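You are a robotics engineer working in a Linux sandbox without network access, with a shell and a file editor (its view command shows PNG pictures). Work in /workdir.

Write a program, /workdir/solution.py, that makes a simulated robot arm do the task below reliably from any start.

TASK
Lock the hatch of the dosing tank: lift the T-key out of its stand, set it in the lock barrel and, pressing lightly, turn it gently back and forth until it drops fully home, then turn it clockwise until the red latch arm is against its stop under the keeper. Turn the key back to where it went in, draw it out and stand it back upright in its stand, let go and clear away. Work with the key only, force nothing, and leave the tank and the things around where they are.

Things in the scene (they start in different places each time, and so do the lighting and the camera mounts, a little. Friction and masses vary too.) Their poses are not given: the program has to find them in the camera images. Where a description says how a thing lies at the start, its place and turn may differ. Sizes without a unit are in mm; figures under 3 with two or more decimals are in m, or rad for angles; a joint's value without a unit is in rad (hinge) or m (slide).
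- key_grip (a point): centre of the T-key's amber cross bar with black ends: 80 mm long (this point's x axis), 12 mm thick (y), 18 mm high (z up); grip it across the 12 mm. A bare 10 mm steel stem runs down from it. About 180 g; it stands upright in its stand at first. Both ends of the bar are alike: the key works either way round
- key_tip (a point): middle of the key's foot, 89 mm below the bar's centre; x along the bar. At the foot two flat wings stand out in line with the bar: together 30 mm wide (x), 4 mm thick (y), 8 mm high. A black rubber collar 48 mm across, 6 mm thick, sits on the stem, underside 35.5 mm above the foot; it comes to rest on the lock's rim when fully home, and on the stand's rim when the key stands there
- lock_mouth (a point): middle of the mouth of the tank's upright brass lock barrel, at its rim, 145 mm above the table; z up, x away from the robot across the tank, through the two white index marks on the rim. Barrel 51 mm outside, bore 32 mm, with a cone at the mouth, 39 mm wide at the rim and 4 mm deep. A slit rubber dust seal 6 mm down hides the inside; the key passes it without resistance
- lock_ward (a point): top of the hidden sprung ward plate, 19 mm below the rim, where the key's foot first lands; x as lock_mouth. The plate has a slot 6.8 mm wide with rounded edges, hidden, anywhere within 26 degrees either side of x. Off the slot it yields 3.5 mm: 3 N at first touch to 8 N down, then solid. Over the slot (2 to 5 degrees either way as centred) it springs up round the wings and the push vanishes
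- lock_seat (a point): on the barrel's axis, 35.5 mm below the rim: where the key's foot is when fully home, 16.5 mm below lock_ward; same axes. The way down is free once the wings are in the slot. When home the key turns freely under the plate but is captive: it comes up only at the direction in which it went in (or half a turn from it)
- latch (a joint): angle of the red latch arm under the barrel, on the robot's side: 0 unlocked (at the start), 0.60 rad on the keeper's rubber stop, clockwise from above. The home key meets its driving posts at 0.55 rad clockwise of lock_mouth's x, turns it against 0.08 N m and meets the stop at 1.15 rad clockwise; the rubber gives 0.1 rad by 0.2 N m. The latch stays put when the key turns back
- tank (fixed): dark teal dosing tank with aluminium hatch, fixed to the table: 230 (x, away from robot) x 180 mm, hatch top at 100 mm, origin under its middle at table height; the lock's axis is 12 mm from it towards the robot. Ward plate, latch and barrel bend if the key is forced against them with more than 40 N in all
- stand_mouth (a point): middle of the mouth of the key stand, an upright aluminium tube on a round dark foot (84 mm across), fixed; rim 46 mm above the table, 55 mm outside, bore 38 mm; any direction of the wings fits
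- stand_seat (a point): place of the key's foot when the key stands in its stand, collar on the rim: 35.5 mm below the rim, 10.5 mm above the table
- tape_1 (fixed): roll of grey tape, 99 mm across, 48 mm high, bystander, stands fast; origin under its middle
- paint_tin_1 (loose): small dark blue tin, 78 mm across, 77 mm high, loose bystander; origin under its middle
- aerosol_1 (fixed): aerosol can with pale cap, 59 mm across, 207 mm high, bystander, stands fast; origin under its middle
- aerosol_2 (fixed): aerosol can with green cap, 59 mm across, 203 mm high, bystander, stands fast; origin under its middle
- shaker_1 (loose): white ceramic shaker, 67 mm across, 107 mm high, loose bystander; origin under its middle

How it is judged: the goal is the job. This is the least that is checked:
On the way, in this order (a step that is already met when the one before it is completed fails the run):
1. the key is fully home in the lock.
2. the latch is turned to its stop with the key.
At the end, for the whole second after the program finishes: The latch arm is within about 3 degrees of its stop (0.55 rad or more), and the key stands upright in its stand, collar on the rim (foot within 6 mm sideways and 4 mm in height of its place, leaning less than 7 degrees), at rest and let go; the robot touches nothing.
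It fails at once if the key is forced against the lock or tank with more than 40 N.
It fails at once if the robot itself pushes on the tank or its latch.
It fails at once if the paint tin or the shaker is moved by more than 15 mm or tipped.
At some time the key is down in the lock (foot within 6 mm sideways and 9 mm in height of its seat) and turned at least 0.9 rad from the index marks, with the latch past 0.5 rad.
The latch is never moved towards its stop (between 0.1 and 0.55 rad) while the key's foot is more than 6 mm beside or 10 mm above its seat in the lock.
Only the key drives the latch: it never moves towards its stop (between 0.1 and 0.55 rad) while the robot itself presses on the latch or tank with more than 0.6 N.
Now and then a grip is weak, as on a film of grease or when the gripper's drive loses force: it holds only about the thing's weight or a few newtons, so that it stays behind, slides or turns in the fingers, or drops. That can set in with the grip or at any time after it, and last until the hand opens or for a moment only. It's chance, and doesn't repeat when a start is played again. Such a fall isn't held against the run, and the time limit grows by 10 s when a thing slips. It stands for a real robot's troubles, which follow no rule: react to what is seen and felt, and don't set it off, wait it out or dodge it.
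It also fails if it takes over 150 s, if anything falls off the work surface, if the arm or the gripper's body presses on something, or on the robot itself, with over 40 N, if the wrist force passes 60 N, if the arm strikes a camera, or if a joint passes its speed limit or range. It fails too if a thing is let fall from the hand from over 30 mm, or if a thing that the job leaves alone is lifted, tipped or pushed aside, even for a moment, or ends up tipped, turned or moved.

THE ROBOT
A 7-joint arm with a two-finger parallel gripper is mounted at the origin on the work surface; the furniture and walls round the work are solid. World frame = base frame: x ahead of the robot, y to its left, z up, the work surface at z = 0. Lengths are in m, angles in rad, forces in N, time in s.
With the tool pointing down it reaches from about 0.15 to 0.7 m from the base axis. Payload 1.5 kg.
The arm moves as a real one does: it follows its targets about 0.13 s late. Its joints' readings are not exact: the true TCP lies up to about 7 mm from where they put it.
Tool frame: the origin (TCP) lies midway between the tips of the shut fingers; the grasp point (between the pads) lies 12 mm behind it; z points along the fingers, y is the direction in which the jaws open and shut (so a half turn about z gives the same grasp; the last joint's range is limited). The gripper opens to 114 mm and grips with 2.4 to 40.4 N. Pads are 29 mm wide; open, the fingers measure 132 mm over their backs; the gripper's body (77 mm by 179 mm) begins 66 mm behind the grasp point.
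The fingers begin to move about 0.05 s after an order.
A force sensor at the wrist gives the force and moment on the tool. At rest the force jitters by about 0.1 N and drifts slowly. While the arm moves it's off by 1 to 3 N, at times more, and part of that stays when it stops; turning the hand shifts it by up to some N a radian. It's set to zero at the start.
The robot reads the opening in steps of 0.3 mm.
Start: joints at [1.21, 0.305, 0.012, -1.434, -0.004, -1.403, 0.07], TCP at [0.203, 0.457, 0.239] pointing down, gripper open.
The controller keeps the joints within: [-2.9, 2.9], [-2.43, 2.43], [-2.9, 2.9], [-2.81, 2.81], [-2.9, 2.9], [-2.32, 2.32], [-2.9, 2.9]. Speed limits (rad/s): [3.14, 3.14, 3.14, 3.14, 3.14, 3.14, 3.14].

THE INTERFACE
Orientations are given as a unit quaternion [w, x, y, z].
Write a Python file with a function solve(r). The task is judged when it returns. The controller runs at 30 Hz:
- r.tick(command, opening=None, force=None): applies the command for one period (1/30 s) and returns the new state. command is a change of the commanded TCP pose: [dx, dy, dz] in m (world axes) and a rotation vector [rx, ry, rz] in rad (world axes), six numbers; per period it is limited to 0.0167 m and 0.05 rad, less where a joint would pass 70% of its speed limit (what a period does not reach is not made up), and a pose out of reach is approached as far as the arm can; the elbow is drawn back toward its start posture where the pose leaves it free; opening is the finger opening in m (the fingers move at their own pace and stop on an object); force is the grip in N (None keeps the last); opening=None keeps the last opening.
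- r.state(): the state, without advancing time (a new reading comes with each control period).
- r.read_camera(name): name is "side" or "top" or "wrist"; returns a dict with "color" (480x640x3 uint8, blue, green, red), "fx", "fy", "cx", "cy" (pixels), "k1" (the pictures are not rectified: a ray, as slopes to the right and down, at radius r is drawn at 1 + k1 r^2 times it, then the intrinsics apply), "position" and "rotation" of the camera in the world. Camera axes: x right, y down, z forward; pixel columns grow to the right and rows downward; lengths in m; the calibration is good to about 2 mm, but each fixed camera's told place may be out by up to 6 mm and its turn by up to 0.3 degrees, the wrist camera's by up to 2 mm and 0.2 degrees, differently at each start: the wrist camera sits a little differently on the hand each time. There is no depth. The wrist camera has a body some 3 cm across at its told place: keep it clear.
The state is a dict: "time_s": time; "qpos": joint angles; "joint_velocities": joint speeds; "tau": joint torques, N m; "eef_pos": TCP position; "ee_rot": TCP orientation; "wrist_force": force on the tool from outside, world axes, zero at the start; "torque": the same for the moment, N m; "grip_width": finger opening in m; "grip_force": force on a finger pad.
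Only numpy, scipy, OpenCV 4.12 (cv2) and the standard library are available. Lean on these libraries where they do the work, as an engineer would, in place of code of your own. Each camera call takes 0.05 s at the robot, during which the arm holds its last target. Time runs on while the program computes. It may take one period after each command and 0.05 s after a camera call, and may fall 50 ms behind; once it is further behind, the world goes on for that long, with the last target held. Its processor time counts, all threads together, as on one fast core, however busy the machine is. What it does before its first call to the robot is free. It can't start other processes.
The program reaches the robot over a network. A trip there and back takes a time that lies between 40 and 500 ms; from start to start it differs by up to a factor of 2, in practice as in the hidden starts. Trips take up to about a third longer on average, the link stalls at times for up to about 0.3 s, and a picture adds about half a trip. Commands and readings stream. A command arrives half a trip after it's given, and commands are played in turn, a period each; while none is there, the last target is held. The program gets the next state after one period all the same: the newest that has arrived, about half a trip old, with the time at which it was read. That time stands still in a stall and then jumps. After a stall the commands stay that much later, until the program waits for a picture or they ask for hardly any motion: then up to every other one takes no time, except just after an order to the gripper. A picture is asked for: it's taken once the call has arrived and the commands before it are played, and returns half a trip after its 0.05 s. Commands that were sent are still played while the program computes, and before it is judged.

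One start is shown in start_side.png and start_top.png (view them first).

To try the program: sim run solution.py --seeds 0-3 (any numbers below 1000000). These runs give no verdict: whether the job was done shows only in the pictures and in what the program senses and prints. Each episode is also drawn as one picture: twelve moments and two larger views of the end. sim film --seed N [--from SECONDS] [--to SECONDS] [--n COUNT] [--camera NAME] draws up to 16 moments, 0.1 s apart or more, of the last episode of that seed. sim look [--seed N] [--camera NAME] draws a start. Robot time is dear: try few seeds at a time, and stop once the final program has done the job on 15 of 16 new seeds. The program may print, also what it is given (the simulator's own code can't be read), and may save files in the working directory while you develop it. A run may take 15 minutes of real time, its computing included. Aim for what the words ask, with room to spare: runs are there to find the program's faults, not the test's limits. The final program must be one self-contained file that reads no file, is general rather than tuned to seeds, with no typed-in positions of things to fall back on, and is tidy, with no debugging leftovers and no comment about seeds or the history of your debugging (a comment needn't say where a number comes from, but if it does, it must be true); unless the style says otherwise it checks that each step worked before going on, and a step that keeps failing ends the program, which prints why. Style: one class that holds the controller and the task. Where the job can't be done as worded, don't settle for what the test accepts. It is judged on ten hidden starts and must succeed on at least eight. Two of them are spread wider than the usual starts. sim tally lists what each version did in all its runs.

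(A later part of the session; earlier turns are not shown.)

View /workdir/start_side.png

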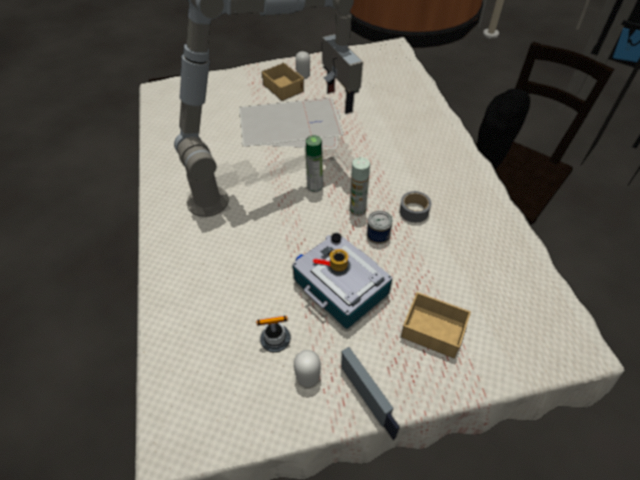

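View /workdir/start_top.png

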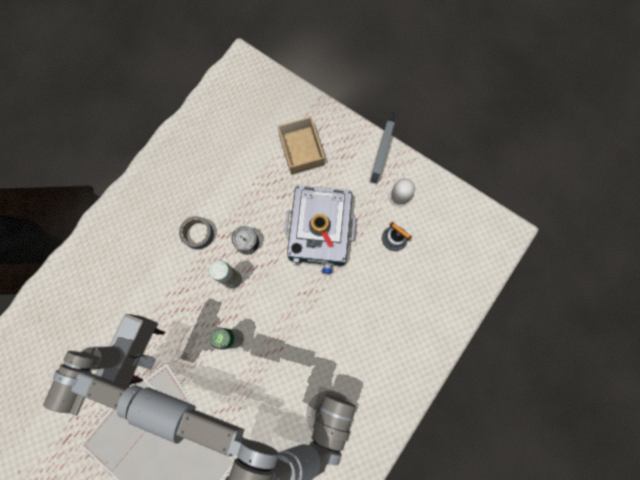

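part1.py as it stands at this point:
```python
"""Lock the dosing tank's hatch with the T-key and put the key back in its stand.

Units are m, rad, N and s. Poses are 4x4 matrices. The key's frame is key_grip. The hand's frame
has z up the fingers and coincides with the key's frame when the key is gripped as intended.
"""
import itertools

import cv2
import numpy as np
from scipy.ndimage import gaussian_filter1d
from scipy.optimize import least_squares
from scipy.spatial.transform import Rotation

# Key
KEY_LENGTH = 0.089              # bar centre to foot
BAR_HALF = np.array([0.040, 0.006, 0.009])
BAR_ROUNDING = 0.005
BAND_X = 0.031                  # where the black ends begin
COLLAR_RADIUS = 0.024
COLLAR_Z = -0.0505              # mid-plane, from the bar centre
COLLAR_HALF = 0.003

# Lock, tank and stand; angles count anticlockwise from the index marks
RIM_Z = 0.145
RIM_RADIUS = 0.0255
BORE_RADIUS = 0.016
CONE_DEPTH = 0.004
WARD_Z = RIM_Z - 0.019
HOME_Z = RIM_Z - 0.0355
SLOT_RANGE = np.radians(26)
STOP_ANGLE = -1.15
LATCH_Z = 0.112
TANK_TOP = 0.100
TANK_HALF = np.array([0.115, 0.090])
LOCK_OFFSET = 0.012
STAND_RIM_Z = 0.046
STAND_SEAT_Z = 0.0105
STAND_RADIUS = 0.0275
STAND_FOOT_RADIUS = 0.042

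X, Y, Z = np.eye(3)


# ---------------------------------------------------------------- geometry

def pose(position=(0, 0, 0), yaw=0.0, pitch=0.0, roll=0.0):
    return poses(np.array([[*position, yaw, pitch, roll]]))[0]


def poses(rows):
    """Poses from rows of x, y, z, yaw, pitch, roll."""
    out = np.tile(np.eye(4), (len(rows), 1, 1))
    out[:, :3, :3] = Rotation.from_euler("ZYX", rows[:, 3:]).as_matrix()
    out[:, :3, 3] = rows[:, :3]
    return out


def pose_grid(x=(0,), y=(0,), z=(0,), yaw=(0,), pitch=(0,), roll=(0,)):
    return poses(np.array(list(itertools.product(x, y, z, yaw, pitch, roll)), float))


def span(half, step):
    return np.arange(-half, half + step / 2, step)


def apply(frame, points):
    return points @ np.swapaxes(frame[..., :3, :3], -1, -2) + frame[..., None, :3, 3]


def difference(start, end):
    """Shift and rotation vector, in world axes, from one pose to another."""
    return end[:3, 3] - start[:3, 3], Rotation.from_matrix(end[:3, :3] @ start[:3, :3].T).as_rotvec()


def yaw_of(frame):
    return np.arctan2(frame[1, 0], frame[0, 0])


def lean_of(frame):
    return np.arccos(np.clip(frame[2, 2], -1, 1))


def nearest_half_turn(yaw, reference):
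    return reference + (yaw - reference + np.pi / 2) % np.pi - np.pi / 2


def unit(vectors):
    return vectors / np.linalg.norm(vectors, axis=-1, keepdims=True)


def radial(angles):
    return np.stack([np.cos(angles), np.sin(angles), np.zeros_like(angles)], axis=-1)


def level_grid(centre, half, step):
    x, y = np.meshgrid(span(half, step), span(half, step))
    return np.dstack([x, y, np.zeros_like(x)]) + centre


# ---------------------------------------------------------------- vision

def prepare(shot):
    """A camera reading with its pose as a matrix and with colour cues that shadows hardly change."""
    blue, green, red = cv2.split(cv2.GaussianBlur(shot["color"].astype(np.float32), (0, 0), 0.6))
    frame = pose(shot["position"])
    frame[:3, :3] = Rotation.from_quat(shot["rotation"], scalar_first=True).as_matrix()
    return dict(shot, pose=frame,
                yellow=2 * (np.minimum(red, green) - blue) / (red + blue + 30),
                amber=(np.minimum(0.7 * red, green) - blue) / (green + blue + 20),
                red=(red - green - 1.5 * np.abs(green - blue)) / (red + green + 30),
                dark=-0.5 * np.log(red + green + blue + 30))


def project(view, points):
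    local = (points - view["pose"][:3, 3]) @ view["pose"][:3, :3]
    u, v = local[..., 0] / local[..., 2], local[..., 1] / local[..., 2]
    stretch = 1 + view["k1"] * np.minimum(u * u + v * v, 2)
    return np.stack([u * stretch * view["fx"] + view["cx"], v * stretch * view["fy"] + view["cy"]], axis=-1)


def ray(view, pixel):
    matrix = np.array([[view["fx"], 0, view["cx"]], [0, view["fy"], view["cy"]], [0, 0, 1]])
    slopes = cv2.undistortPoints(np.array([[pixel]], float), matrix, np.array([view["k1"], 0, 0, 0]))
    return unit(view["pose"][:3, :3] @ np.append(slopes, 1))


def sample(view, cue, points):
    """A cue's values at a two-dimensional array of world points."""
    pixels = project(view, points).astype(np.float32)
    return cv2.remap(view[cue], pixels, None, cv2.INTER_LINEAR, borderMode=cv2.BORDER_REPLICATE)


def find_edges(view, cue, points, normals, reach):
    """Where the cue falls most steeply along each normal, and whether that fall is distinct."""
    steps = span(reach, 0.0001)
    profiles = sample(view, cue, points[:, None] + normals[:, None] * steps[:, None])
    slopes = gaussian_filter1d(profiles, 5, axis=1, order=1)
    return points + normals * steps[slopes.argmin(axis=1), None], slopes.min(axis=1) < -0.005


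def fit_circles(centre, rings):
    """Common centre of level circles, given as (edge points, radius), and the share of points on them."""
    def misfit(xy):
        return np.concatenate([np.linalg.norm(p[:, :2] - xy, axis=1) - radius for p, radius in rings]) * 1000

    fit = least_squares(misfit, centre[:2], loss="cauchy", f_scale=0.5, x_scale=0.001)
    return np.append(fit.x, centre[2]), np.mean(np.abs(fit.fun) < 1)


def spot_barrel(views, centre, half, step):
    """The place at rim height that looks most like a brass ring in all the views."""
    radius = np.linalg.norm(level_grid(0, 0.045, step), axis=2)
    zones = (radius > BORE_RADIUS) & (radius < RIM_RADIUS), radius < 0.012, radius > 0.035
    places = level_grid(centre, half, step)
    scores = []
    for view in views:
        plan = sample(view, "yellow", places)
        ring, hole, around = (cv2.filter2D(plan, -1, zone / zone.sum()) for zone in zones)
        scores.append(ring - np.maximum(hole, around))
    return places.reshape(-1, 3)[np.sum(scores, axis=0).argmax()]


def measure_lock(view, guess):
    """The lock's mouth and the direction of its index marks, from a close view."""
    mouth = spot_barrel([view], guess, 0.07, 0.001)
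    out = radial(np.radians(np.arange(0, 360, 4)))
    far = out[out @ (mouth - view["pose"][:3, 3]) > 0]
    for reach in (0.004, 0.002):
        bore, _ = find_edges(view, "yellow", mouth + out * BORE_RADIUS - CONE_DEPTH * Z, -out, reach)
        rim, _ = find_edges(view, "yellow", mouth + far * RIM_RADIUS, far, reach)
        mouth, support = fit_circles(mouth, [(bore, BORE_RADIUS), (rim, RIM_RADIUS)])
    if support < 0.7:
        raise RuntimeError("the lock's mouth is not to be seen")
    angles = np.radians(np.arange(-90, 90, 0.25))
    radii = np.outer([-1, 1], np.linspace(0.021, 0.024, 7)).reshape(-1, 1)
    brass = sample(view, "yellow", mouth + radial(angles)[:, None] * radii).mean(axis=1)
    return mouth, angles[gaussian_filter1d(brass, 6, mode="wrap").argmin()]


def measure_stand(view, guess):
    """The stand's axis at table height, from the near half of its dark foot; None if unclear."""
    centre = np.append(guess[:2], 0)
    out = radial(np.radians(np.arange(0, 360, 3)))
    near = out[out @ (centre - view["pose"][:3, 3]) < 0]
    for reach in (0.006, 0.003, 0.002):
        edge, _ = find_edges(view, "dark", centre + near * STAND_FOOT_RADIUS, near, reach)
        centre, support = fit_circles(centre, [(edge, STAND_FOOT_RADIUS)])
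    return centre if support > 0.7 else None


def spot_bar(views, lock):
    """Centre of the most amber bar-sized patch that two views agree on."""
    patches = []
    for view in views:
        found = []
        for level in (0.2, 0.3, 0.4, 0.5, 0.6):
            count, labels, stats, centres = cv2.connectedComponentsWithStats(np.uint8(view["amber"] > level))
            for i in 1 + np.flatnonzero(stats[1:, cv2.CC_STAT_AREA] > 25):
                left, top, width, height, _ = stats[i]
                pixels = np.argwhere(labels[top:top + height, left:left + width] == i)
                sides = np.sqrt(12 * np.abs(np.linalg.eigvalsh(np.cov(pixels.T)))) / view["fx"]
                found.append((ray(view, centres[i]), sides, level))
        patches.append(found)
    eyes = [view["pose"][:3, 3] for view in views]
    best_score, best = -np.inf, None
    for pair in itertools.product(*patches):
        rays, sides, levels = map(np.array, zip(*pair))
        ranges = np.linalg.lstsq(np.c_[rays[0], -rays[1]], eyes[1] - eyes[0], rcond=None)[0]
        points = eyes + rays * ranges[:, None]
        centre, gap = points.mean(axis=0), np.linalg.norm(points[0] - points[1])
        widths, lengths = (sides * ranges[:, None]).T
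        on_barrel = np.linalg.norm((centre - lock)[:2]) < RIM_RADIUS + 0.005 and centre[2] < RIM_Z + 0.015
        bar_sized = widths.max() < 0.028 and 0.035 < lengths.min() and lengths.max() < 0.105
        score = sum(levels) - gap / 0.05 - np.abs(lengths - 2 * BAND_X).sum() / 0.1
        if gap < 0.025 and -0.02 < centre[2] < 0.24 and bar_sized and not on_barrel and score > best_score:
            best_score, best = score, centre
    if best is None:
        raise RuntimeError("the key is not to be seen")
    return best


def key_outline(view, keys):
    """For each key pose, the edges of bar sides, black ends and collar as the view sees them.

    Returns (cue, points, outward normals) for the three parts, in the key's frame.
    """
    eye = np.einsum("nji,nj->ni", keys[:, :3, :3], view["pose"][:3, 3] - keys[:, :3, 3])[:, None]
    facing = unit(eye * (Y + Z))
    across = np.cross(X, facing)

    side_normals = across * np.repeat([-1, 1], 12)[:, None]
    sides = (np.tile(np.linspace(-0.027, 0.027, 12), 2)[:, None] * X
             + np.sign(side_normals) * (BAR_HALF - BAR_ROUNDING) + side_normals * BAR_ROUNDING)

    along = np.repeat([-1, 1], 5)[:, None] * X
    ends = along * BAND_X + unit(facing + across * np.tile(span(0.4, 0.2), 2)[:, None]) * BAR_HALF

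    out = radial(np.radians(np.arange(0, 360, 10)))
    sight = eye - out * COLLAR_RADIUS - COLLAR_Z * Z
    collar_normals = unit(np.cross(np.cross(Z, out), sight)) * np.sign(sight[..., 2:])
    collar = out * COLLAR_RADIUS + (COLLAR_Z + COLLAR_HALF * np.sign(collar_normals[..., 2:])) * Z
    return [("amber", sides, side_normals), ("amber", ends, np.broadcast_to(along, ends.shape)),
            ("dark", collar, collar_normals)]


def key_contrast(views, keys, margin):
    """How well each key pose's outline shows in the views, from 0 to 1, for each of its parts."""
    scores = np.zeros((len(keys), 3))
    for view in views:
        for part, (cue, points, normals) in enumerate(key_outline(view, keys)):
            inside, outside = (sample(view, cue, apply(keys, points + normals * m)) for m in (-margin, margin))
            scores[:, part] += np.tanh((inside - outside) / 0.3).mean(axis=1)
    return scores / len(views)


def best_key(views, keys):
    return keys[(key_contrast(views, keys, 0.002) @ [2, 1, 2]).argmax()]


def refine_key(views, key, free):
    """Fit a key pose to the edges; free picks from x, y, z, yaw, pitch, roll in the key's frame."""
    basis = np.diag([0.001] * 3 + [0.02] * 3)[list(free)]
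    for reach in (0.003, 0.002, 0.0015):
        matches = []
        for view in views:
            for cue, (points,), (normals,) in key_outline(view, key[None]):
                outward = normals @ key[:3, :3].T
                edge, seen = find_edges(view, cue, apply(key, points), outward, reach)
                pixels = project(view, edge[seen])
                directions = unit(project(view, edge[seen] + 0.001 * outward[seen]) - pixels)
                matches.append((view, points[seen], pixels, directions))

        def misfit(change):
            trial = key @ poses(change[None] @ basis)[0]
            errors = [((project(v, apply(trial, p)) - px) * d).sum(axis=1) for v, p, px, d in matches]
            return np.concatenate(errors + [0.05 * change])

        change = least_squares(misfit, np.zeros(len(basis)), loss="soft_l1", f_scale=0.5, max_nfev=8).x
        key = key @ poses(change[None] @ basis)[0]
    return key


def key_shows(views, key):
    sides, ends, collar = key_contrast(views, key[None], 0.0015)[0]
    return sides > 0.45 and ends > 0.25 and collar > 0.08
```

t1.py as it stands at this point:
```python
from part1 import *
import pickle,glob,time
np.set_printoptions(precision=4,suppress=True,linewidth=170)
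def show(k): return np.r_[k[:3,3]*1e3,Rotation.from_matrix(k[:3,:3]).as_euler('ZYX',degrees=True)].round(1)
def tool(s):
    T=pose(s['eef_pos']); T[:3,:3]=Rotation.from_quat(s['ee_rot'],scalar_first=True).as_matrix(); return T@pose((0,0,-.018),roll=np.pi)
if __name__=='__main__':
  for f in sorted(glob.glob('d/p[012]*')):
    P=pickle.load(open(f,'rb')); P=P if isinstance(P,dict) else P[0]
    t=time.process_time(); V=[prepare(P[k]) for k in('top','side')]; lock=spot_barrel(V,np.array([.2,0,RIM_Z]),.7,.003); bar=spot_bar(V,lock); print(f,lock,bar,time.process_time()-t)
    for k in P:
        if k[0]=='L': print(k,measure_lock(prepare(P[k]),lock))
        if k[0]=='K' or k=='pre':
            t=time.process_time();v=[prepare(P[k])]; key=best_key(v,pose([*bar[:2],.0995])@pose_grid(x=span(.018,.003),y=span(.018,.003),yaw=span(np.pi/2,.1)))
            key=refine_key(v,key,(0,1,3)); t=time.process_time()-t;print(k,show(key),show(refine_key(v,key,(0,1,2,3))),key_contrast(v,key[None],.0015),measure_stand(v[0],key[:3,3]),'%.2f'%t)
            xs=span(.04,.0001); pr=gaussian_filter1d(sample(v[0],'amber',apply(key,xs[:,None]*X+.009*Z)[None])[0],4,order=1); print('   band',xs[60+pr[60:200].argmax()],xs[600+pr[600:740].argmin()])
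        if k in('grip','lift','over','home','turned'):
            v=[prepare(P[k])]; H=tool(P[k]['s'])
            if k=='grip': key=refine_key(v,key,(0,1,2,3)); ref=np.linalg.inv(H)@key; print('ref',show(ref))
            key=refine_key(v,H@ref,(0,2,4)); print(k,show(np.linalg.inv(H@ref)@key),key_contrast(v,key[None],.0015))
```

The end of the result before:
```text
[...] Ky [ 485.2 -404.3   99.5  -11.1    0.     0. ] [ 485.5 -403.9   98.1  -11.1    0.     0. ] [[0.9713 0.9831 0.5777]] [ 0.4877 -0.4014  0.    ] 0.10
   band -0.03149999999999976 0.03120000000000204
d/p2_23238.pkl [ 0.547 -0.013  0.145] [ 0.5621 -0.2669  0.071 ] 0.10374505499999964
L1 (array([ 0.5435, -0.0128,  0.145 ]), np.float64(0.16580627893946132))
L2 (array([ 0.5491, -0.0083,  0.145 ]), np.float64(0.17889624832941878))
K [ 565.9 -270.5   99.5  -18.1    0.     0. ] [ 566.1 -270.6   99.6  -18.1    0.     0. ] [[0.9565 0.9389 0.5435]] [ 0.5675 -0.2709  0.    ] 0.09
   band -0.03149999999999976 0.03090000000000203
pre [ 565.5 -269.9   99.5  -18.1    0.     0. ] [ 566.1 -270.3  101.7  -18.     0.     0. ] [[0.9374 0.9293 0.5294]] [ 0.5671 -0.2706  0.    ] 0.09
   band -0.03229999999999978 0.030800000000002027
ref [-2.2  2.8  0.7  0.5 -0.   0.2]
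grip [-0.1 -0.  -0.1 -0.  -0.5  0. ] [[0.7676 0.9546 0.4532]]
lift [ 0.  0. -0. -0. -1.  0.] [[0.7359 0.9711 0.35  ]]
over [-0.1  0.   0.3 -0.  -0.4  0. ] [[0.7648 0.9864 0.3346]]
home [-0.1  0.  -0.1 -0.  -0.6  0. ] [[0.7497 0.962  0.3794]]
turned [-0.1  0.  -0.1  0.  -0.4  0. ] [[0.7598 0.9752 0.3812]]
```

```bash
cd /workdir; cat >> t1.py <<'E'
def overlay(v,key,S=4,h=110):
    c=project(v,apply(key,np.array([[0,0,-.02]])))[0].astype(int); im=cv2.warpAffine(v['color'],np.array([[S,0,-S*(c[0]-h)],[0,S,-S*(c[1]-h)]],float),(2*h*S,2*h*S),flags=cv2.INTER_CUBIC)
    im=(255*(im/255)**.6).astype(np.uint8)
    for cue,(p,),(n,) in key_outline(v,key[None]):
        e,seen=find_edges(v,cue,apply(key,p),n@key[:3,:3].T,.003)
        for q in project(v,apply(key,p)): cv2.circle(im,((q-c+h)*S).astype(int),2,(0,255,0),-1)
        for q in project(v,e[seen]): cv2.circle(im,((q-c+h)*S).astype(int),2,(0,0,255),-1)
    return im
E
python3 -c "
from t1 import *
P=pickle.load(open('d/p1_25428.pkl','rb'))[0]; v=prepare(P['K13']); a=overlay(v,pose([.4076,-.2744,.0995],np.radians(-85.4)))
P=pickle.load(open('d/p2_23238.pkl','rb'))[0]; v=prepare(P['lift']); b=overlay(v,tool(P['lift']['s'])@pose([-.0022,.0028,.0007],.009))
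cv2.imwrite('v.png',np.hstack([a,b]))"
```

View /workdir/v.png

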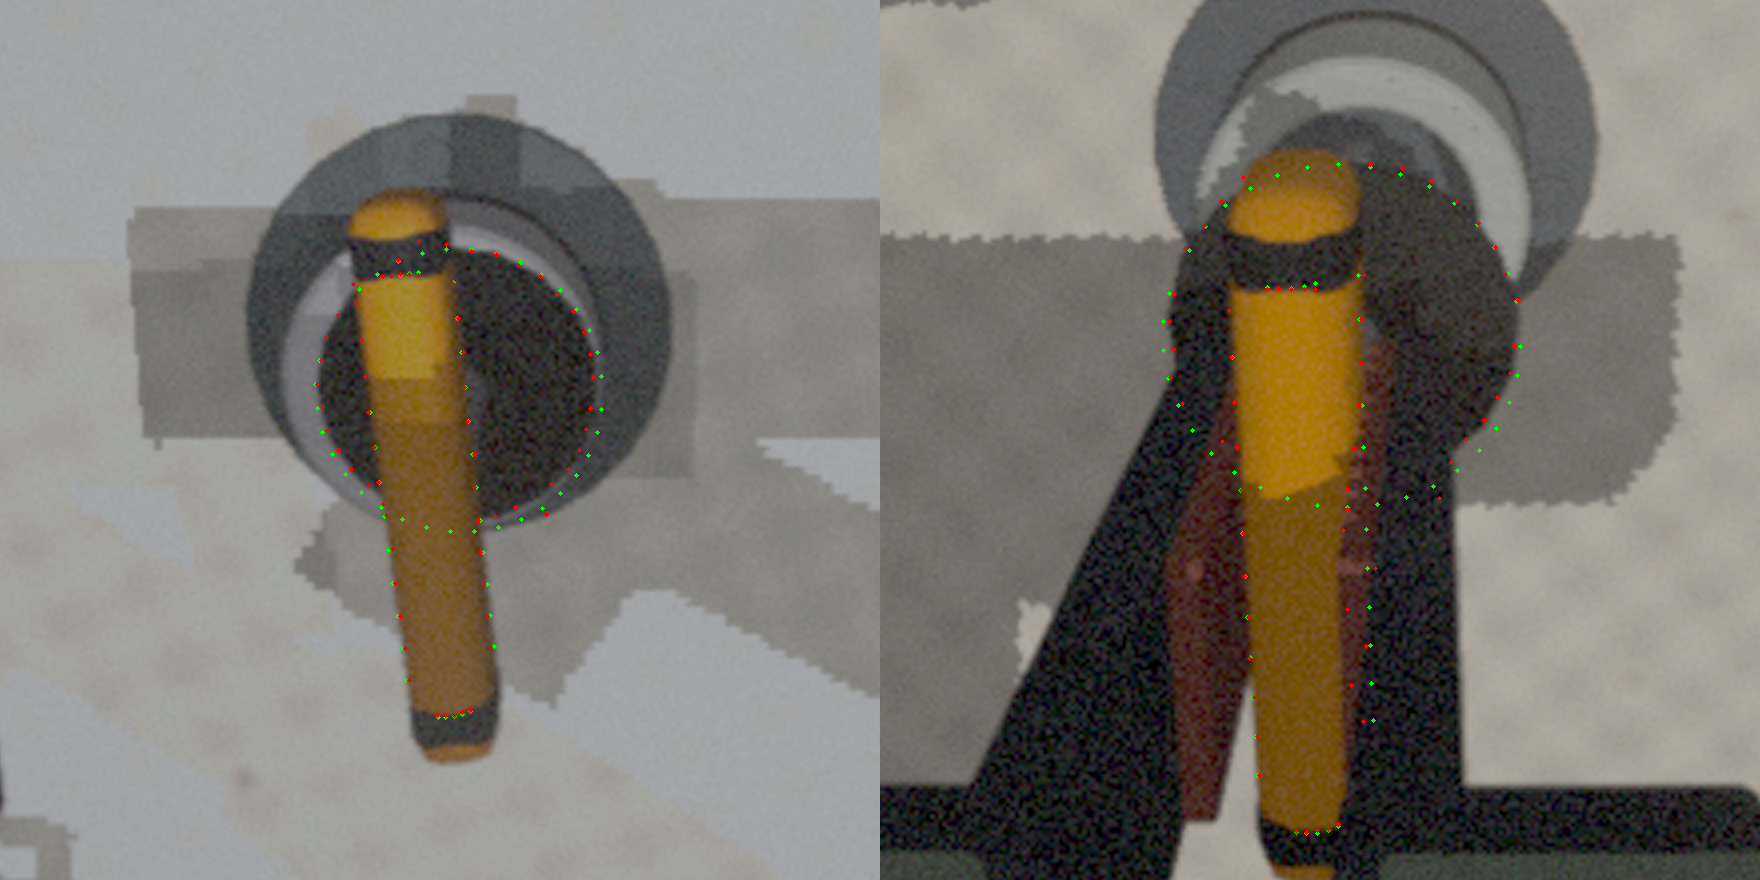

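```bash
cd /workdir; sed -i 's/^COLLAR_RADIUS = 0.024/COLLAR_RADIUS = 0.0235          # as its edge shows in pictures/' part1.py; sed -i 's/show(refine_key(v,key,(0,1,2,3))),key_c/show(refine_key(v,key,(0,1,3,4,5))),show(refine_key(v,key,range(6))),key_c/' t1.py; python3 t1.py | grep -E '^(K|pre|ref|grip|lift|over|home|turned)'
```

```text
K18 [ 408.  -274.8   99.5  -85.3    0.     0. ] [ 407.9 -274.6   99.5  -85.1   -1.     0.6] [ 408.3 -273.8   95.7  -85.    -0.9    0.4] [[0.8991 0.9183 0.5067]] [ 0.4122 -0.275   0.    ] 0.13
K13 [ 407.7 -274.6   99.5  -85.5    0.     0. ] [ 407.6 -274.6   99.5  -85.4   -1.2    0.8] [ 407.9 -273.8   96.6  -85.3   -1.     0.5] [[0.9067 0.9186 0.5422]] [ 0.4119 -0.275   0.    ] 0.16
Ky [ 405.8 -274.    99.5  -85.8    0.     0. ] [ 405.7 -273.8   99.5  -85.6   -0.4    0.5] [ 405.2 -273.8   97.9  -85.7   -0.4    0.9] [[0.8758 0.909  0.5716]] [ 0.4096 -0.2745  0.    ] 0.14
K18 [ 485.1 -403.5   99.5  -10.8    0.     0. ] [ 484.9 -403.4   99.5  -11.    -1.5   -0.7] [ 484.6 -403.2   97.8  -11.    -1.5   -0.7] [[0.9584 0.9774 0.8179]] [ 0.4875 -0.4005  0.    ] 0.13
K13 [ 484.8 -403.3   99.5  -11.     0.     0. ] [ 484.6 -403.1   99.5  -11.4   -1.1   -0.5] [ 484.3 -402.9   98.2  -11.4   -1.    -0.6] [[0.9651 0.9869 0.8474]] [ 0.4873 -0.4003  0.    ] 0.13
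Ky [ 485.2 -404.4   99.5  -11.1    0.     0. ] [ 485.  -404.4   99.5  -11.3   -0.5   -0.2] [ 485.  -404.3   99.4  -11.3   -0.5   -0.2] [[0.971  0.9832 0.6225]] [ 0.4877 -0.4014  0.    ] 0.13
K [ 566.7 -270.8   99.5  -18.1    0.     0. ] [ 565.9 -270.5   99.5  -18.1   -1.5    0.1] [ 566.1 -270.6  100.3  -18.2   -1.5    0.1] [[0.952  0.8539 0.7806]] [ 0.5675 -0.2709  0.    ] 0.13
pre [ 566.3 -270.1   99.5  -18.2    0.     0. ] [ 565.7 -269.9   99.5  -18.3   -1.6   -0.3] [ 566.  -270.2  101.   -18.2   -1.4   -0.1] [[0.9345 0.6678 0.6635]] [ 0.5671 -0.2706  0.    ] 0.13
ref [-1.5  2.6  1.4  0.6 -0.   0.2]
grip [-0.3  0.  -0.2 -0.  -1.1  0. ] [[0.7576 0.9295 0.4781]]
lift [-0.1  0.   0.2 -0.  -1.5 -0. ] [[0.7296 0.9641 0.3499]]
over [-0.  -0.   0.6 -0.  -1.3  0. ] [[0.7514 0.9784 0.3483]]
home [-0.2  0.   0.1 -0.  -1.  -0. ] [[0.7427 0.9525 0.3973]]
turned [-0.2  0.   0.1  0.  -0.9  0. ] [[0.7468 0.9621 0.4583]]
```

```bash
cd /workdir; sed -i 's/^COLLAR_RADIUS = .*/COLLAR_RADIUS = 0.024/' part1.py
python3 - <<'E'
s=open('part1.py').read()
s=s.replace("import itertools\n","import itertools\nfrom collections import Counter, deque\n")
s=s.replace("X, Y, Z = np.eye(3)","""# Handling
GRIP_DEPTH = 0.018              # bar centre behind the fingertips
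GRIP_FORCE = 30.0
BAR_OPENING = 0.045
FULL_OPENING = 0.114
LOOK_HEIGHT = 0.083             # hand above what the wrist camera measures
TRAVEL_Z = 0.32                 # empty hand, clear of the aerosols
CARRY_Z = RIM_Z + 0.02          # key's foot, clear of the barrel
LAG = 0.8                       # from a command to the reading that shows it, on a slow link
TOUCH = 1.6                     # force that counts as contact
RATE = 30

X, Y, Z = np.eye(3)""")
s=s.replace('''def spot_bar(views, lock):
    """Centre of the most amber bar-sized patch that two views agree on."""''','''def spot_bar(views, plausible):
    """Centre of the most amber bar-sized patch that two views agree on, in a plausible place."""''')
s=s.replace("        on_barrel = np.linalg.norm((centre - lock)[:2]) < RIM_RADIUS + 0.005 and centre[2] < RIM_Z + 0.015\n","")
s=s.replace("gap < 0.025 and -0.02 < centre[2] < 0.24 and bar_sized and not on_barrel and","gap < 0.035 and bar_sized and plausible(centre) and")
s=s.replace("    return dict(shot, pose=frame,\n","    return dict(shot, pose=frame, hidden=np.zeros_like(red),\n")
s=s.replace("slopes.min(axis=1) < -0.005","slopes.min(axis=1) < -0.005")
s=s.replace("                pixels = project(view, edge[seen])\n","                seen &= sample(view, \"hidden\", apply(key, points)[None])[0] == 0\n                pixels = project(view, edge[seen])\n")
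s=s.replace('''def unit(vectors):''','''def beside(a, b):
    return np.linalg.norm(a[:2] - b[:2])


def at_height(point, z):
    return np.array([point[0], point[1], z])


def unit(vectors):''')
s=s.replace('''def find_edges(''','''def hide_finger(view, hand, width):
    """Mark the part of a wrist view that the finger on the camera's side covers."""
    box = itertools.product((-0.016, 0.016), (0.001 - width / 2, -0.012 - width / 2), (-GRIP_DEPTH, 0.05))
    outline = cv2.convexHull(np.int32(project(view, apply(hand, np.array(list(box))))))
    cv2.fillConvexPoly(view["hidden"], outline, 1)


def find_edges(''')
open('part1.py','w').write(s)
E
cat > part2.py <<'E'


# ---------------------------------------------------------------- controller and task

class HatchLocker:
    def __init__(self, robot):
        self.robot = robot
        self.readings = deque([robot.state()], maxlen=10)
        self.target = self.hand()           # commanded pose of the hand
        self.zero = np.zeros(6)             # wrench with nothing touched
        self.camera_shift = np.zeros(3)     # correction of the wrist camera's place, hand axes
        self.sight_bias = np.eye(4)         # how the wrist camera sees a key gripped as intended
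        self.lock = self.lock_yaw = self.stand = self.stand_yaw = None
        self.key_place = None               # where the key was last known to be
        self.grip = None                    # the key's pose in the hand; None with an empty hand
        self.grip_width = 0.0
        self.slipped = False                # the present grip is not to be trusted
        self.entry = None                   # where the foot is set into the lock
        self.slot_yaw = None
        self.latched = False
        self.done = False
        self.failures = Counter()

    # ---- sensing

    @property
    def state(self):
        return self.readings[-1]

    def hand(self):
        tool = pose(self.state["eef_pos"])
        tool[:3, :3] = Rotation.from_quat(self.state["ee_rot"], scalar_first=True).as_matrix()
        return tool @ pose(-GRIP_DEPTH * Z, roll=np.pi)

    def foot(self):
        return apply(self.hand() @ self.grip, -KEY_LENGTH * Z)[0]

    def key_yaw(self):
        return yaw_of(self.hand() @ self.grip)

    def wrench(self, count=3):
        recent = list(self.readings)[-count:]
        return np.mean([np.r_[s["wrist_force"], s["torque"]] for s in recent], axis=0) - self.zero

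    def tare(self):
        self.hold(0.25)
        self.zero += self.wrench(7)

    def touching(self):
        return self.wrench()[2] > TOUCH

    def look(self):
        self.hold(0.3)
        view = prepare(self.robot.read_camera("wrist"))
        self.readings.append(self.robot.state())
        view["pose"][:3, 3] += self.hand()[:3, :3] @ self.camera_shift
        hide_finger(view, self.hand(), self.state["grip_width"])
        return view

    def say(self, text):
        print(f"{self.state['time_s']:5.1f} s  {text}")

    # ---- motion

    def tick(self, target, opening=None, force=None):
        """Command one period; raises if the key has gone from the fingers."""
        tips = pose(-GRIP_DEPTH * Z)
        command = np.concatenate(difference(self.target @ tips, target @ tips))
        self.readings.append(self.robot.tick(command, opening=opening, force=force))
        self.target = target
        if self.grip is not None:
            self.key_place = self.hand()[:3, 3]
            if self.state["grip_width"] < 0.5 * self.grip_width:
                self.grip = None
                raise RuntimeError("the key has slipped out of the fingers")

    def hold(self, seconds, until=None):
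        for _ in range(round(seconds * RATE)):
            self.tick(self.target)
            if until and until():
                return True
        return False

    def move(self, goal, speed=0.25, turn_speed=1.4, until=None, about=np.eye(4)):
        """Move the hand so that the frame `about` goes straight; True if `until` cut the move short.

        Free moves ease in and out. Guarded moves run at even speed and pause while the link stalls.
        """
        start, end = (np.r_[f[:3, 3], Rotation.from_matrix(f[:3, :3]).as_euler("ZYX")]
                      for f in (self.target @ about, goal @ about))
        change = end - start
        seconds = max(np.linalg.norm(change[:3]) / speed, np.linalg.norm(change[3:]) / turn_speed)
        if until:
            shares = np.linspace(0, 1, int(seconds * RATE) + 2)[1:]
        else:
            shares = np.linspace(0, 1, int((1.5 * seconds + 0.15) * RATE) + 2)[1:]
            shares = shares ** 2 * (3 - 2 * shares)
        for target in poses(start + np.outer(shares, change)) @ np.linalg.inv(about):
            self.tick(target)
            if until:
                while self.state["time_s"] == self.readings[-4]["time_s"]:
                    self.tick(target)
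                if until():
                    return True
        return False

    def move_key(self, place=None, z=None, yaw=None, **options):
        """Move the held key, upright, by its foot; what is not given stays as commanded."""
        foot = self.grip @ pose(-KEY_LENGTH * Z)
        now = self.target @ foot
        position = at_height(now[:3, 3] if place is None else place, now[2, 3] if z is None else z)
        goal = pose(position, yaw_of(now) if yaw is None else yaw)
        return self.move(goal @ np.linalg.inv(foot), about=foot, **options)

    def settle(self):
        def arrived():
            shift, turn = difference(self.hand(), self.target)
            return np.linalg.norm(shift) < 0.0006 and np.linalg.norm(turn) < 0.01

        self.hold(LAG + 0.8, until=arrived)

    def hover(self, position, yaw):
        """Take the empty hand up, across and down to a place."""
        here = self.target[:3, 3]
        if beside(here, position) > 0.04:
            height = max(here[2], position[2], HOME_Z + KEY_LENGTH + 0.06)
            self.move(pose((height - here[2]) * Z) @ self.target)
            self.move(pose(at_height(position, height), yaw), speed=0.35)
        self.move(pose(position, yaw))

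    def set_fingers(self, opening, force=GRIP_FORCE):
        self.tick(self.target, opening, force)
        self.hold(LAG)
        self.hold(1.5, until=lambda: self.state["time_s"] > self.readings[-5]["time_s"]
                  and abs(self.state["grip_width"] - self.readings[-5]["grip_width"]) < 0.0004)

    def lower_onto(self, expected, beyond):
        """Lower the key until it touches, slowest where that is expected; the foot's height then."""
        touched = (self.move_key(z=expected + 0.002, speed=0.0045, until=self.touching)
                   or self.move_key(z=expected - beyond, speed=0.002, until=self.touching)
                   or self.hold(LAG, until=self.touching))
        if not touched:
            raise RuntimeError("the key met nothing where it should rest")
        height = self.foot()[2]
        self.move_key(z=height)
        return height

    # ---- finding things

    def survey(self):
        """Find lock and key with the fixed cameras, then measure the lock with the wrist camera."""
        views = [prepare(self.robot.read_camera(name)) for name in ("top", "side")]
        lock = spot_barrel(views, RIM_Z * Z, 0.8, 0.003)
        self.key_place = spot_bar(views, lambda p: beside(p, lock) > TANK_HALF[1] and 0.04 < p[2] < 0.16)
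        self.move(pose(at_height(self.target[:3, 3], TRAVEL_Z), yaw_of(self.target)))
        # The camera's mounting error cancels between two views half a turn apart.
        mouths, yaws = [], []
        for yaw in (np.pi / 2, -np.pi / 2):
            self.hover(lock + LOOK_HEIGHT * Z, yaw)
            mouth, marks = measure_lock(self.look(), lock)
            mouths.append(mouth)
            yaws.append(marks)
        if beside(*mouths) > 0.016 or np.ptp(yaws) > 0.08:
            raise RuntimeError("the two views of the lock disagree")
        self.lock, self.lock_yaw = np.mean(mouths, axis=0), np.mean(yaws)
        self.entry = self.lock.copy()
        self.camera_shift = self.hand()[:3, :3].T @ (self.lock - mouths[1])
        # The arm starts a few millimetres off its target and has reached it by now.
        self.target = self.hand()

    def see_seated_key(self, place, foot_z, yaw):
        """The key's pose if it stands upright about there, else None; and the view that shows it."""
        centre = at_height(place, foot_z + KEY_LENGTH)
        self.hover(centre + LOOK_HEIGHT * Z, yaw)
        view = self.look()
        key = pose(centre, yaw)
        for half, step, turns in ((0.027, 0.003, span(np.pi / 2, 0.1)), (0.003, 0.001, span(0.1, 0.025))):
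            key = best_key([view], key @ pose_grid(x=span(half, step), y=span(half, step), yaw=turns))
        key = refine_key([view], key, (0, 1, 3, 4, 5))
        upright = key_shows([view], key) and lean_of(key) < 0.09
        return (pose(at_height(key[:3, 3], centre[2]), yaw_of(key)) if upright else None), view

    def locate_stand(self):
        bearing = np.arctan2(self.key_place[1], self.key_place[0])
        key, view = self.see_seated_key(self.key_place, STAND_SEAT_Z, bearing - 0.5 * self.failures["locate_stand"])
        if key is None:
            raise RuntimeError("no upright key where the fixed cameras saw it")
        self.key_place, self.stand_yaw = key[:3, 3], nearest_half_turn(yaw_of(key), bearing / 2)
        self.stand = measure_stand(view, self.key_place)
        if self.stand is None:
            raise RuntimeError("the stand's foot is not to be seen")

    def locate_key(self):
        """The free key's pose, and whether it is seated in the stand or the lock."""
        key = None
        if beside(self.key_place, self.stand) < 0.03:
            key, _ = self.see_seated_key(self.stand, STAND_SEAT_Z, self.stand_yaw)
        elif beside(self.key_place, self.lock) < 0.03:
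            key, _ = self.see_seated_key(self.lock, HOME_Z, yaw_of(self.target))
        return (key, True) if key is not None else (self.locate_fallen_key(), False)

    def locate_fallen_key(self):
        raise RuntimeError("fallen")

    def check_grip(self):
        """Measure the key's pose in the fingers and take up any slip."""
        view, hand = self.look(), self.hand()
        expected = hand @ self.grip @ self.sight_bias
        key = refine_key([view], expected, (0, 2, 4))
        if not key_shows([view], key):
            slides = pose_grid(x=span(0.018, 0.003), z=span(0.027, 0.003), pitch=span(0.6, 0.05))
            key = refine_key([view], best_key([view], hand @ slides @ self.sight_bias), (0, 2, 4))
        shift, turn = difference(expected, key)
        moved = np.linalg.norm(shift) > 0.0015 or np.linalg.norm(turn) > 0.025
        if moved or abs(self.state["grip_width"] - self.grip_width) > 0.0015:
            self.say(f"the key has moved in the fingers: {np.round(shift * 1000, 1)} mm, "
                     f"{np.degrees(np.linalg.norm(turn)):.1f} degrees")
            self.slipped = True
            if key_shows([view], key):
                self.grip = np.linalg.inv(hand) @ key @ np.linalg.inv(self.sight_bias)

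    # ---- steps of the job

    def take_key(self):
        """Look at the free key and grip it, unless it is back in its stand with the job done."""
        if self.state["grip_width"] < BAR_OPENING - 0.005:
            self.set_fingers(BAR_OPENING)
        key, seated = self.locate_key()
        in_stand = beside(key[:3, 3], self.stand) < 0.03
        if self.latched and seated and beside(key[:3, 3], self.stand) < 0.004:
            self.done = True
            return
        self.move(pose(0.035 * Z) @ key)
        self.move(key, speed=0.06)
        self.settle()
        self.set_fingers(0.0)
        if abs(self.state["grip_width"] - 2 * BAR_HALF[1]) > 0.002:
            raise RuntimeError("the fingers did not shut on the bar")
        view, hand = self.look(), self.hand()
        self.sight_bias = np.linalg.inv(hand) @ refine_key([view], refine_key([view], hand, (0, 1, 2)), range(5))
        self.grip, self.grip_width, self.slipped = np.eye(4), self.state["grip_width"], False
        if in_stand:
            self.move_key(self.stand, STAND_SEAT_Z + 0.015, speed=0.04)

    def carry(self, place, z, yaw):
        self.move_key(z=CARRY_Z, speed=0.15)
        self.move_key(place, yaw=yaw)
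        self.move_key(z=z, speed=0.2)

    def carry_to_lock(self):
        self.carry(self.entry, RIM_Z + 0.005, self.lock_yaw + SLOT_RANGE)

    def carry_to_stand(self):
        self.carry(self.stand, STAND_RIM_Z + 0.007, self.stand_yaw)

    def find_slot(self, ward_z):
        """Press on the ward plate and turn to and fro until its push vanishes."""
        self.move_key(z=ward_z - 0.0015)
        self.hold(LAG)
        push = self.wrench(6)[2]

        def released():
            return self.wrench()[2] < 0.4 * push

        for direction in (-1, 1):
            end = self.lock_yaw + direction * (SLOT_RANGE + 0.06)
            if self.move_key(yaw=end, turn_speed=0.11, until=released) or self.hold(LAG, until=released):
                self.move_key(yaw=self.key_yaw() + direction * 0.03, turn_speed=0.3)
                return
        # A key that is off centre across its wings cannot pass: try to either side.
        side = (-1) ** self.failures["insert_key"]
        self.entry = self.lock + side * 0.0015 * radial(self.lock_yaw + np.pi / 2)
        raise RuntimeError("the slot was not found")

    def insert_key(self):
        if self.foot()[2] < RIM_Z:
            self.move_key(z=self.foot()[2] + 0.004, speed=0.02)
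        self.move_key(self.entry, yaw=self.slot_yaw, speed=0.02, turn_speed=0.5)
        self.settle()
        self.tare()
        try:
            height = self.lower_onto(WARD_Z, 0.004)
        except RuntimeError:
            if self.grip is None:
                raise
        else:
            if height > WARD_Z + 0.007:
                self.entry[:2] += 0.0015 * unit(self.wrench()[:2])
                raise RuntimeError("the key caught on the lock's mouth")
            self.find_slot(height)
        if self.lower_onto(HOME_Z, 0.004) > HOME_Z + 0.004:
            raise RuntimeError("the key stopped short of home")
        self.slot_yaw = self.key_yaw()
        self.say(f"key home, slot at {np.degrees(self.slot_yaw - self.lock_yaw):.0f} degrees")

    def turn_latch(self):
        """Turn clockwise, the collar just off the rim, until the rubber stop is felt."""
        stop = self.lock_yaw + STOP_ANGLE
        self.move_key(self.lock, self.foot()[2] + 0.0012)
        if self.move_key(yaw=stop + 0.10, turn_speed=0.3, until=lambda: self.wrench()[5] > 0.25):
            self.move_key(yaw=self.key_yaw() + 0.1)
            raise RuntimeError("the key met resistance before the stop")
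        self.hold(0.3)
        drag = self.wrench(9)[5]

        def stopped():
            return self.wrench(5)[5] > drag + 0.05

        felt = self.move_key(yaw=stop - 0.12, turn_speed=0.05, until=stopped) or self.hold(LAG, until=stopped)
        self.move_key(yaw=self.key_yaw() + 0.05)
        if not felt:
            raise RuntimeError("the latch's stop was not felt")
        self.latched = True
        self.say(f"latch on its stop, key at {self.key_yaw() - self.lock_yaw:.2f} rad")

    def draw_key(self):
        """Turn back to where the key went in and lift its wings through the ward plate."""
        def caught():
            return self.wrench()[2] < -3

        home = self.foot()[2]
        for offset in (0, 0.05, -0.05, 0.1, -0.1):
            self.move_key(self.entry, yaw=self.slot_yaw + offset, turn_speed=0.7)
            self.settle()
            if not (self.move_key(z=HOME_Z + 0.007, speed=0.003, until=caught) or self.hold(LAG, until=caught)):
                self.slot_yaw += offset
                self.move_key(z=WARD_Z + 0.006, speed=0.015)
                return
            self.move_key(z=home)
        raise RuntimeError("the key does not come up through the slot")

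    def stand_key(self):
        self.move_key(self.stand, speed=0.03)
        self.settle()
        self.tare()
        if self.foot()[2] > STAND_RIM_Z - 0.004:
            if (self.move_key(z=STAND_RIM_Z - 0.004, speed=0.008, until=self.touching)
                    or self.hold(LAG, until=self.touching)):
                self.move_key(z=STAND_RIM_Z + 0.007)
                raise RuntimeError("the key caught on the stand's rim")
        self.move_key(z=STAND_SEAT_Z + 0.004, speed=0.03)
        if self.lower_onto(STAND_SEAT_Z, 0.005) > STAND_SEAT_Z + 0.006:
            raise RuntimeError("the key stopped short of its place in the stand")
        self.let_go()

    def let_go(self):
        self.grip = None
        self.set_fingers(BAR_OPENING)

    def next_step(self):
        """Choose what to do from where the key is and how it is held."""
        if self.lock is None:
            return self.survey
        if self.stand is None:
            return self.locate_stand
        if self.grip is None:
            return self.take_key
        self.check_grip()
        foot = self.foot()
        if beside(foot, self.lock) < 0.03:
            if foot[2] < HOME_Z + 0.005:
                return self.let_go if self.slipped else self.draw_key if self.latched else self.turn_latch
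            return self.carry_to_stand if self.latched and not self.slipped else self.insert_key
        if self.latched or self.slipped:
            return self.stand_key if beside(foot, self.stand) < 0.03 else self.carry_to_stand
        return self.carry_to_lock

    def run(self):
        while not self.done:
            step = self.next_step()
            try:
                step()
            except RuntimeError as trouble:
                self.failures[step.__name__] += 1
                self.say(f"{step.__name__}: {trouble}")
                if self.failures[step.__name__] >= 4:
                    self.say(f"giving up: {step.__name__} keeps failing")
                    return
        self.move(pose(at_height(self.target[:3, 3], TRAVEL_Z), yaw_of(self.target)))
        self.say("the hatch is locked and the key is back in its stand")


def solve(r):
    HatchLocker(r).run()
E
cat > dev.py <<'E'

import pickle as _pk
np.set_printoptions(precision=4,suppress=True,linewidth=170)
def _show(k): return np.r_[k[:3,3]*1e3,Rotation.from_matrix(k[:3,:3]).as_euler('ZYX',degrees=True)].round(1)
class Dev(HatchLocker):
    tag=''
    def __init__(s,r): super().__init__(r); s.log=[]; s.pics=[]; s.t0=0; s.weak=False; s.trace=[]
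    def tick(s,target,opening=None,force=None):
        if 'INJECT' in globals(): opening,force=INJECT(s,opening,force)
        try: super().tick(target,opening,force)
        finally: s.log.append(dict(s.state,T=s.target,tag=s.tag,zero=s.zero.copy(),ly=s.lock_yaw or 0))
        w=s.grip is not None and s.state['grip_force']<20
        if w!=s.weak: s.weak=w; s.say('DEV grip force %.1f in %s'%(s.state['grip_force'],s.tag))
    def look(s):
        v=super().look(); s.pics.append(dict({k:v[k] for k in('color','fx','fy','cx','cy','k1','rotation')},position=v['pose'][:3,3].copy(),s=s.state,tag=s.tag,lock=s.lock,ly=s.lock_yaw,stand=s.stand,grip=s.grip,bias=s.sight_bias)); return v
    def locate_key(s):
        k=super().locate_key(); s.say('DEV key %s off stand %.1f'%(_show(k[0]),1e3*beside(k[0][:3,3],s.stand))); return k
    def next_step(s):
        st=super().next_step(); s.tag=st.__name__; s.t0=len(s.log); s.trace.append('%s@%.0f'%(s.tag,s.state['time_s'])); return st
def solve(r):
    d=Dev(r)
    try: d.run()
    finally:
        name='d/r_%d_%d.pkl'%(d.lock[0]*1e3,d.lock[1]*1e3) if d.lock is not None else 'd/r_none.pkl'
        print(name,'yaw %.2f'%(d.lock_yaw or 0),'stand',d.stand,'shift',d.camera_shift*1e3,'bias',_show(d.sight_bias)); print(*d.trace); _pk.dump((d.pics,d.log),open(name,'wb'))
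E
cat > mk.sh <<'E'
cat part1.py part2.py > solution.py; cat solution.py dev.py > devrun.py
E
cat > lg.py <<'E'
from t1 import *
import sys
P,L=pickle.load(open(sys.argv[1],'rb')); n=int(sys.argv[2]); a,b=map(float,sys.argv[3:5])
for l in [l for l in L if a<=l['time_s']<=b][::n]:
    H=tool(l);T=l['T']
    print(l['tag'][:6],'%.1f cz%.1f z%.1f exy %.1f %.1f cy%.3f y%.3f F %.1f %.1f %.1f T %.2f %.2f %.3f w%.1f g%.1f'%(l['time_s'],T[2,3]*1e3-89,H[2,3]*1e3-89,*((H-T)[:2,3]*1e3),yaw_of(T)-l['ly'],yaw_of(H)-l['ly'],*(np.r_[l['wrist_force'],l['torque']]-l['zero']),l['grip_width']*1e3,l['grip_force']))
E
sh mk.sh; sim run devrun.py --seeds 2-4
```

```text
seed 2: ran (109.42 s, 1.2 s of it while the program computed)
  peaks (forces smoothed over 0.04 s; joint_speed as a share of its limit): {'wrist_N': 6.66, 'joint_speed': 0.54}
  printed:
     17.0 s  DEV key [ 404.3 -166.1   99.5  -97.6    0.     0. ] off stand 1.2
     24.9 s  the key has moved in the fingers: [ 0.1  0.5 -1.6] mm, 0.3 degrees
     32.3 s  DEV key [ 405.2 -166.8   99.5  -97.4    0.     0. ] off stand 0.3
     44.5 s  the key has moved in the fingers: [-14.3  -4.2 -20.9] mm, 22.4 degrees
     63.9 s  key home, slot at -3 degrees
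     67.5 s  DEV key [540.9  32.1 198.5 -13.5   0.    0. ] off stand 240.5
     81.0 s  latch on its stop, key at -1.18 rad
     95.9 s  the key has moved in the fingers: [-0.  -0.3  1.9] mm, 0.0 degrees
    106.5 s  DEV key [ 404.8 -166.9   99.5  -97.5    0.     0. ] off stand 0.7
    107.7 s  the hatch is locked and the key is back in its stand
    d/r_541_31.pkl yaw -0.17 stand [ 0.4054 -0.1667  0.    ] shift [ 2.6023 -0.8953 -0.0281] bias [-0.6  0.5  0.1  0.4 -0.8  0. ]
    survey@0 locate_stand@11 take_key@14 stand_key@25 take_key@31 carry_to_lock@39 insert_key@45 let_go@65 take_key@66 turn_latch@74 draw_key@82 carry_to_stand@92 stand_key@96 take_key@105
seed 3: ran (80.83 s, 0.65 s of it while the program computed)
  peaks (forces smoothed over 0.04 s; joint_speed as a share of its limit): {'wrist_N': 11.74, 'joint_speed': 0.52}
  printed:
     17.9 s  DEV key [ 489.1 -307.6   99.5   68.8    0.     0. ] off stand 1.3
     42.7 s  key home, slot at 26 degrees
     50.5 s  latch on its stop, key at -1.07 rad
     66.4 s  the key has moved in the fingers: [-0.2 -0.6 -1.5] mm, 0.4 degrees
     77.8 s  DEV key [ 490.4 -307.6   99.5   69.     0.     0. ] off stand 0.2
     79.0 s  the hatch is locked and the key is back in its stand
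    d/r_558_-45.pkl yaw 0.02 stand [ 0.4904 -0.3078  0.    ] shift [ 1.4949 -1.4955 -0.0204] bias [ 0.6 -0.   2.7  0.5  0.1  0. ]
    survey@0 locate_stand@11 take_key@15 carry_to_lock@25 insert_key@29 turn_latch@44 draw_key@52 carry_to_stand@62 stand_key@66 take_key@76
seed 4: ran (90.21 s, 0.82 s of it while the program computed)
  peaks (forces smoothed over 0.04 s; joint_speed as a share of its limit): {'wrist_N': 6.49, 'joint_speed': 0.54}
  printed:
     16.6 s  DEV key [ 406.2 -274.8   99.5  -85.4    0.     0. ] off stand 4.0
     27.9 s  the key has moved in the fingers: [-15.8  -4.6 -21.9] mm, 33.6 degrees
     46.2 s  key home, slot at 5 degrees
     49.8 s  DEV key [544.9 -57.1 198.5  -4.5   0.    0. ] off stand 256.6
     62.6 s  latch on its stop, key at -1.19 rad
     77.9 s  the key has moved in the fingers: [ 0.1 -0.6  1.9] mm, 0.0 degrees
     87.3 s  DEV key [ 409.5 -275.5   99.5  -85.     0.     0. ] off stand 0.6
     88.5 s  the hatch is locked and the key is back in its stand
    d/r_545_-57.pkl yaw -0.17 stand [ 0.4102 -0.2754  0.    ] shift [ 0.297  -1.2485 -0.0076] bias [-0.7  0.3 -1.1  0.4 -0.7  0. ]
    survey@0 locate_stand@11 take_key@14 carry_to_lock@23 insert_key@28 let_go@47 take_key@48 turn_latch@55 draw_key@64 carry_to_stand@74 stand_key@78 take_key@86
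seed 2 drawn, picture: /workdir/pics/film_12_2.png
seed 3 drawn, picture: /workdir/pics/film_12_3.png
seed 4 drawn, picture: /workdir/pics/film_12_4.png
3 run
```

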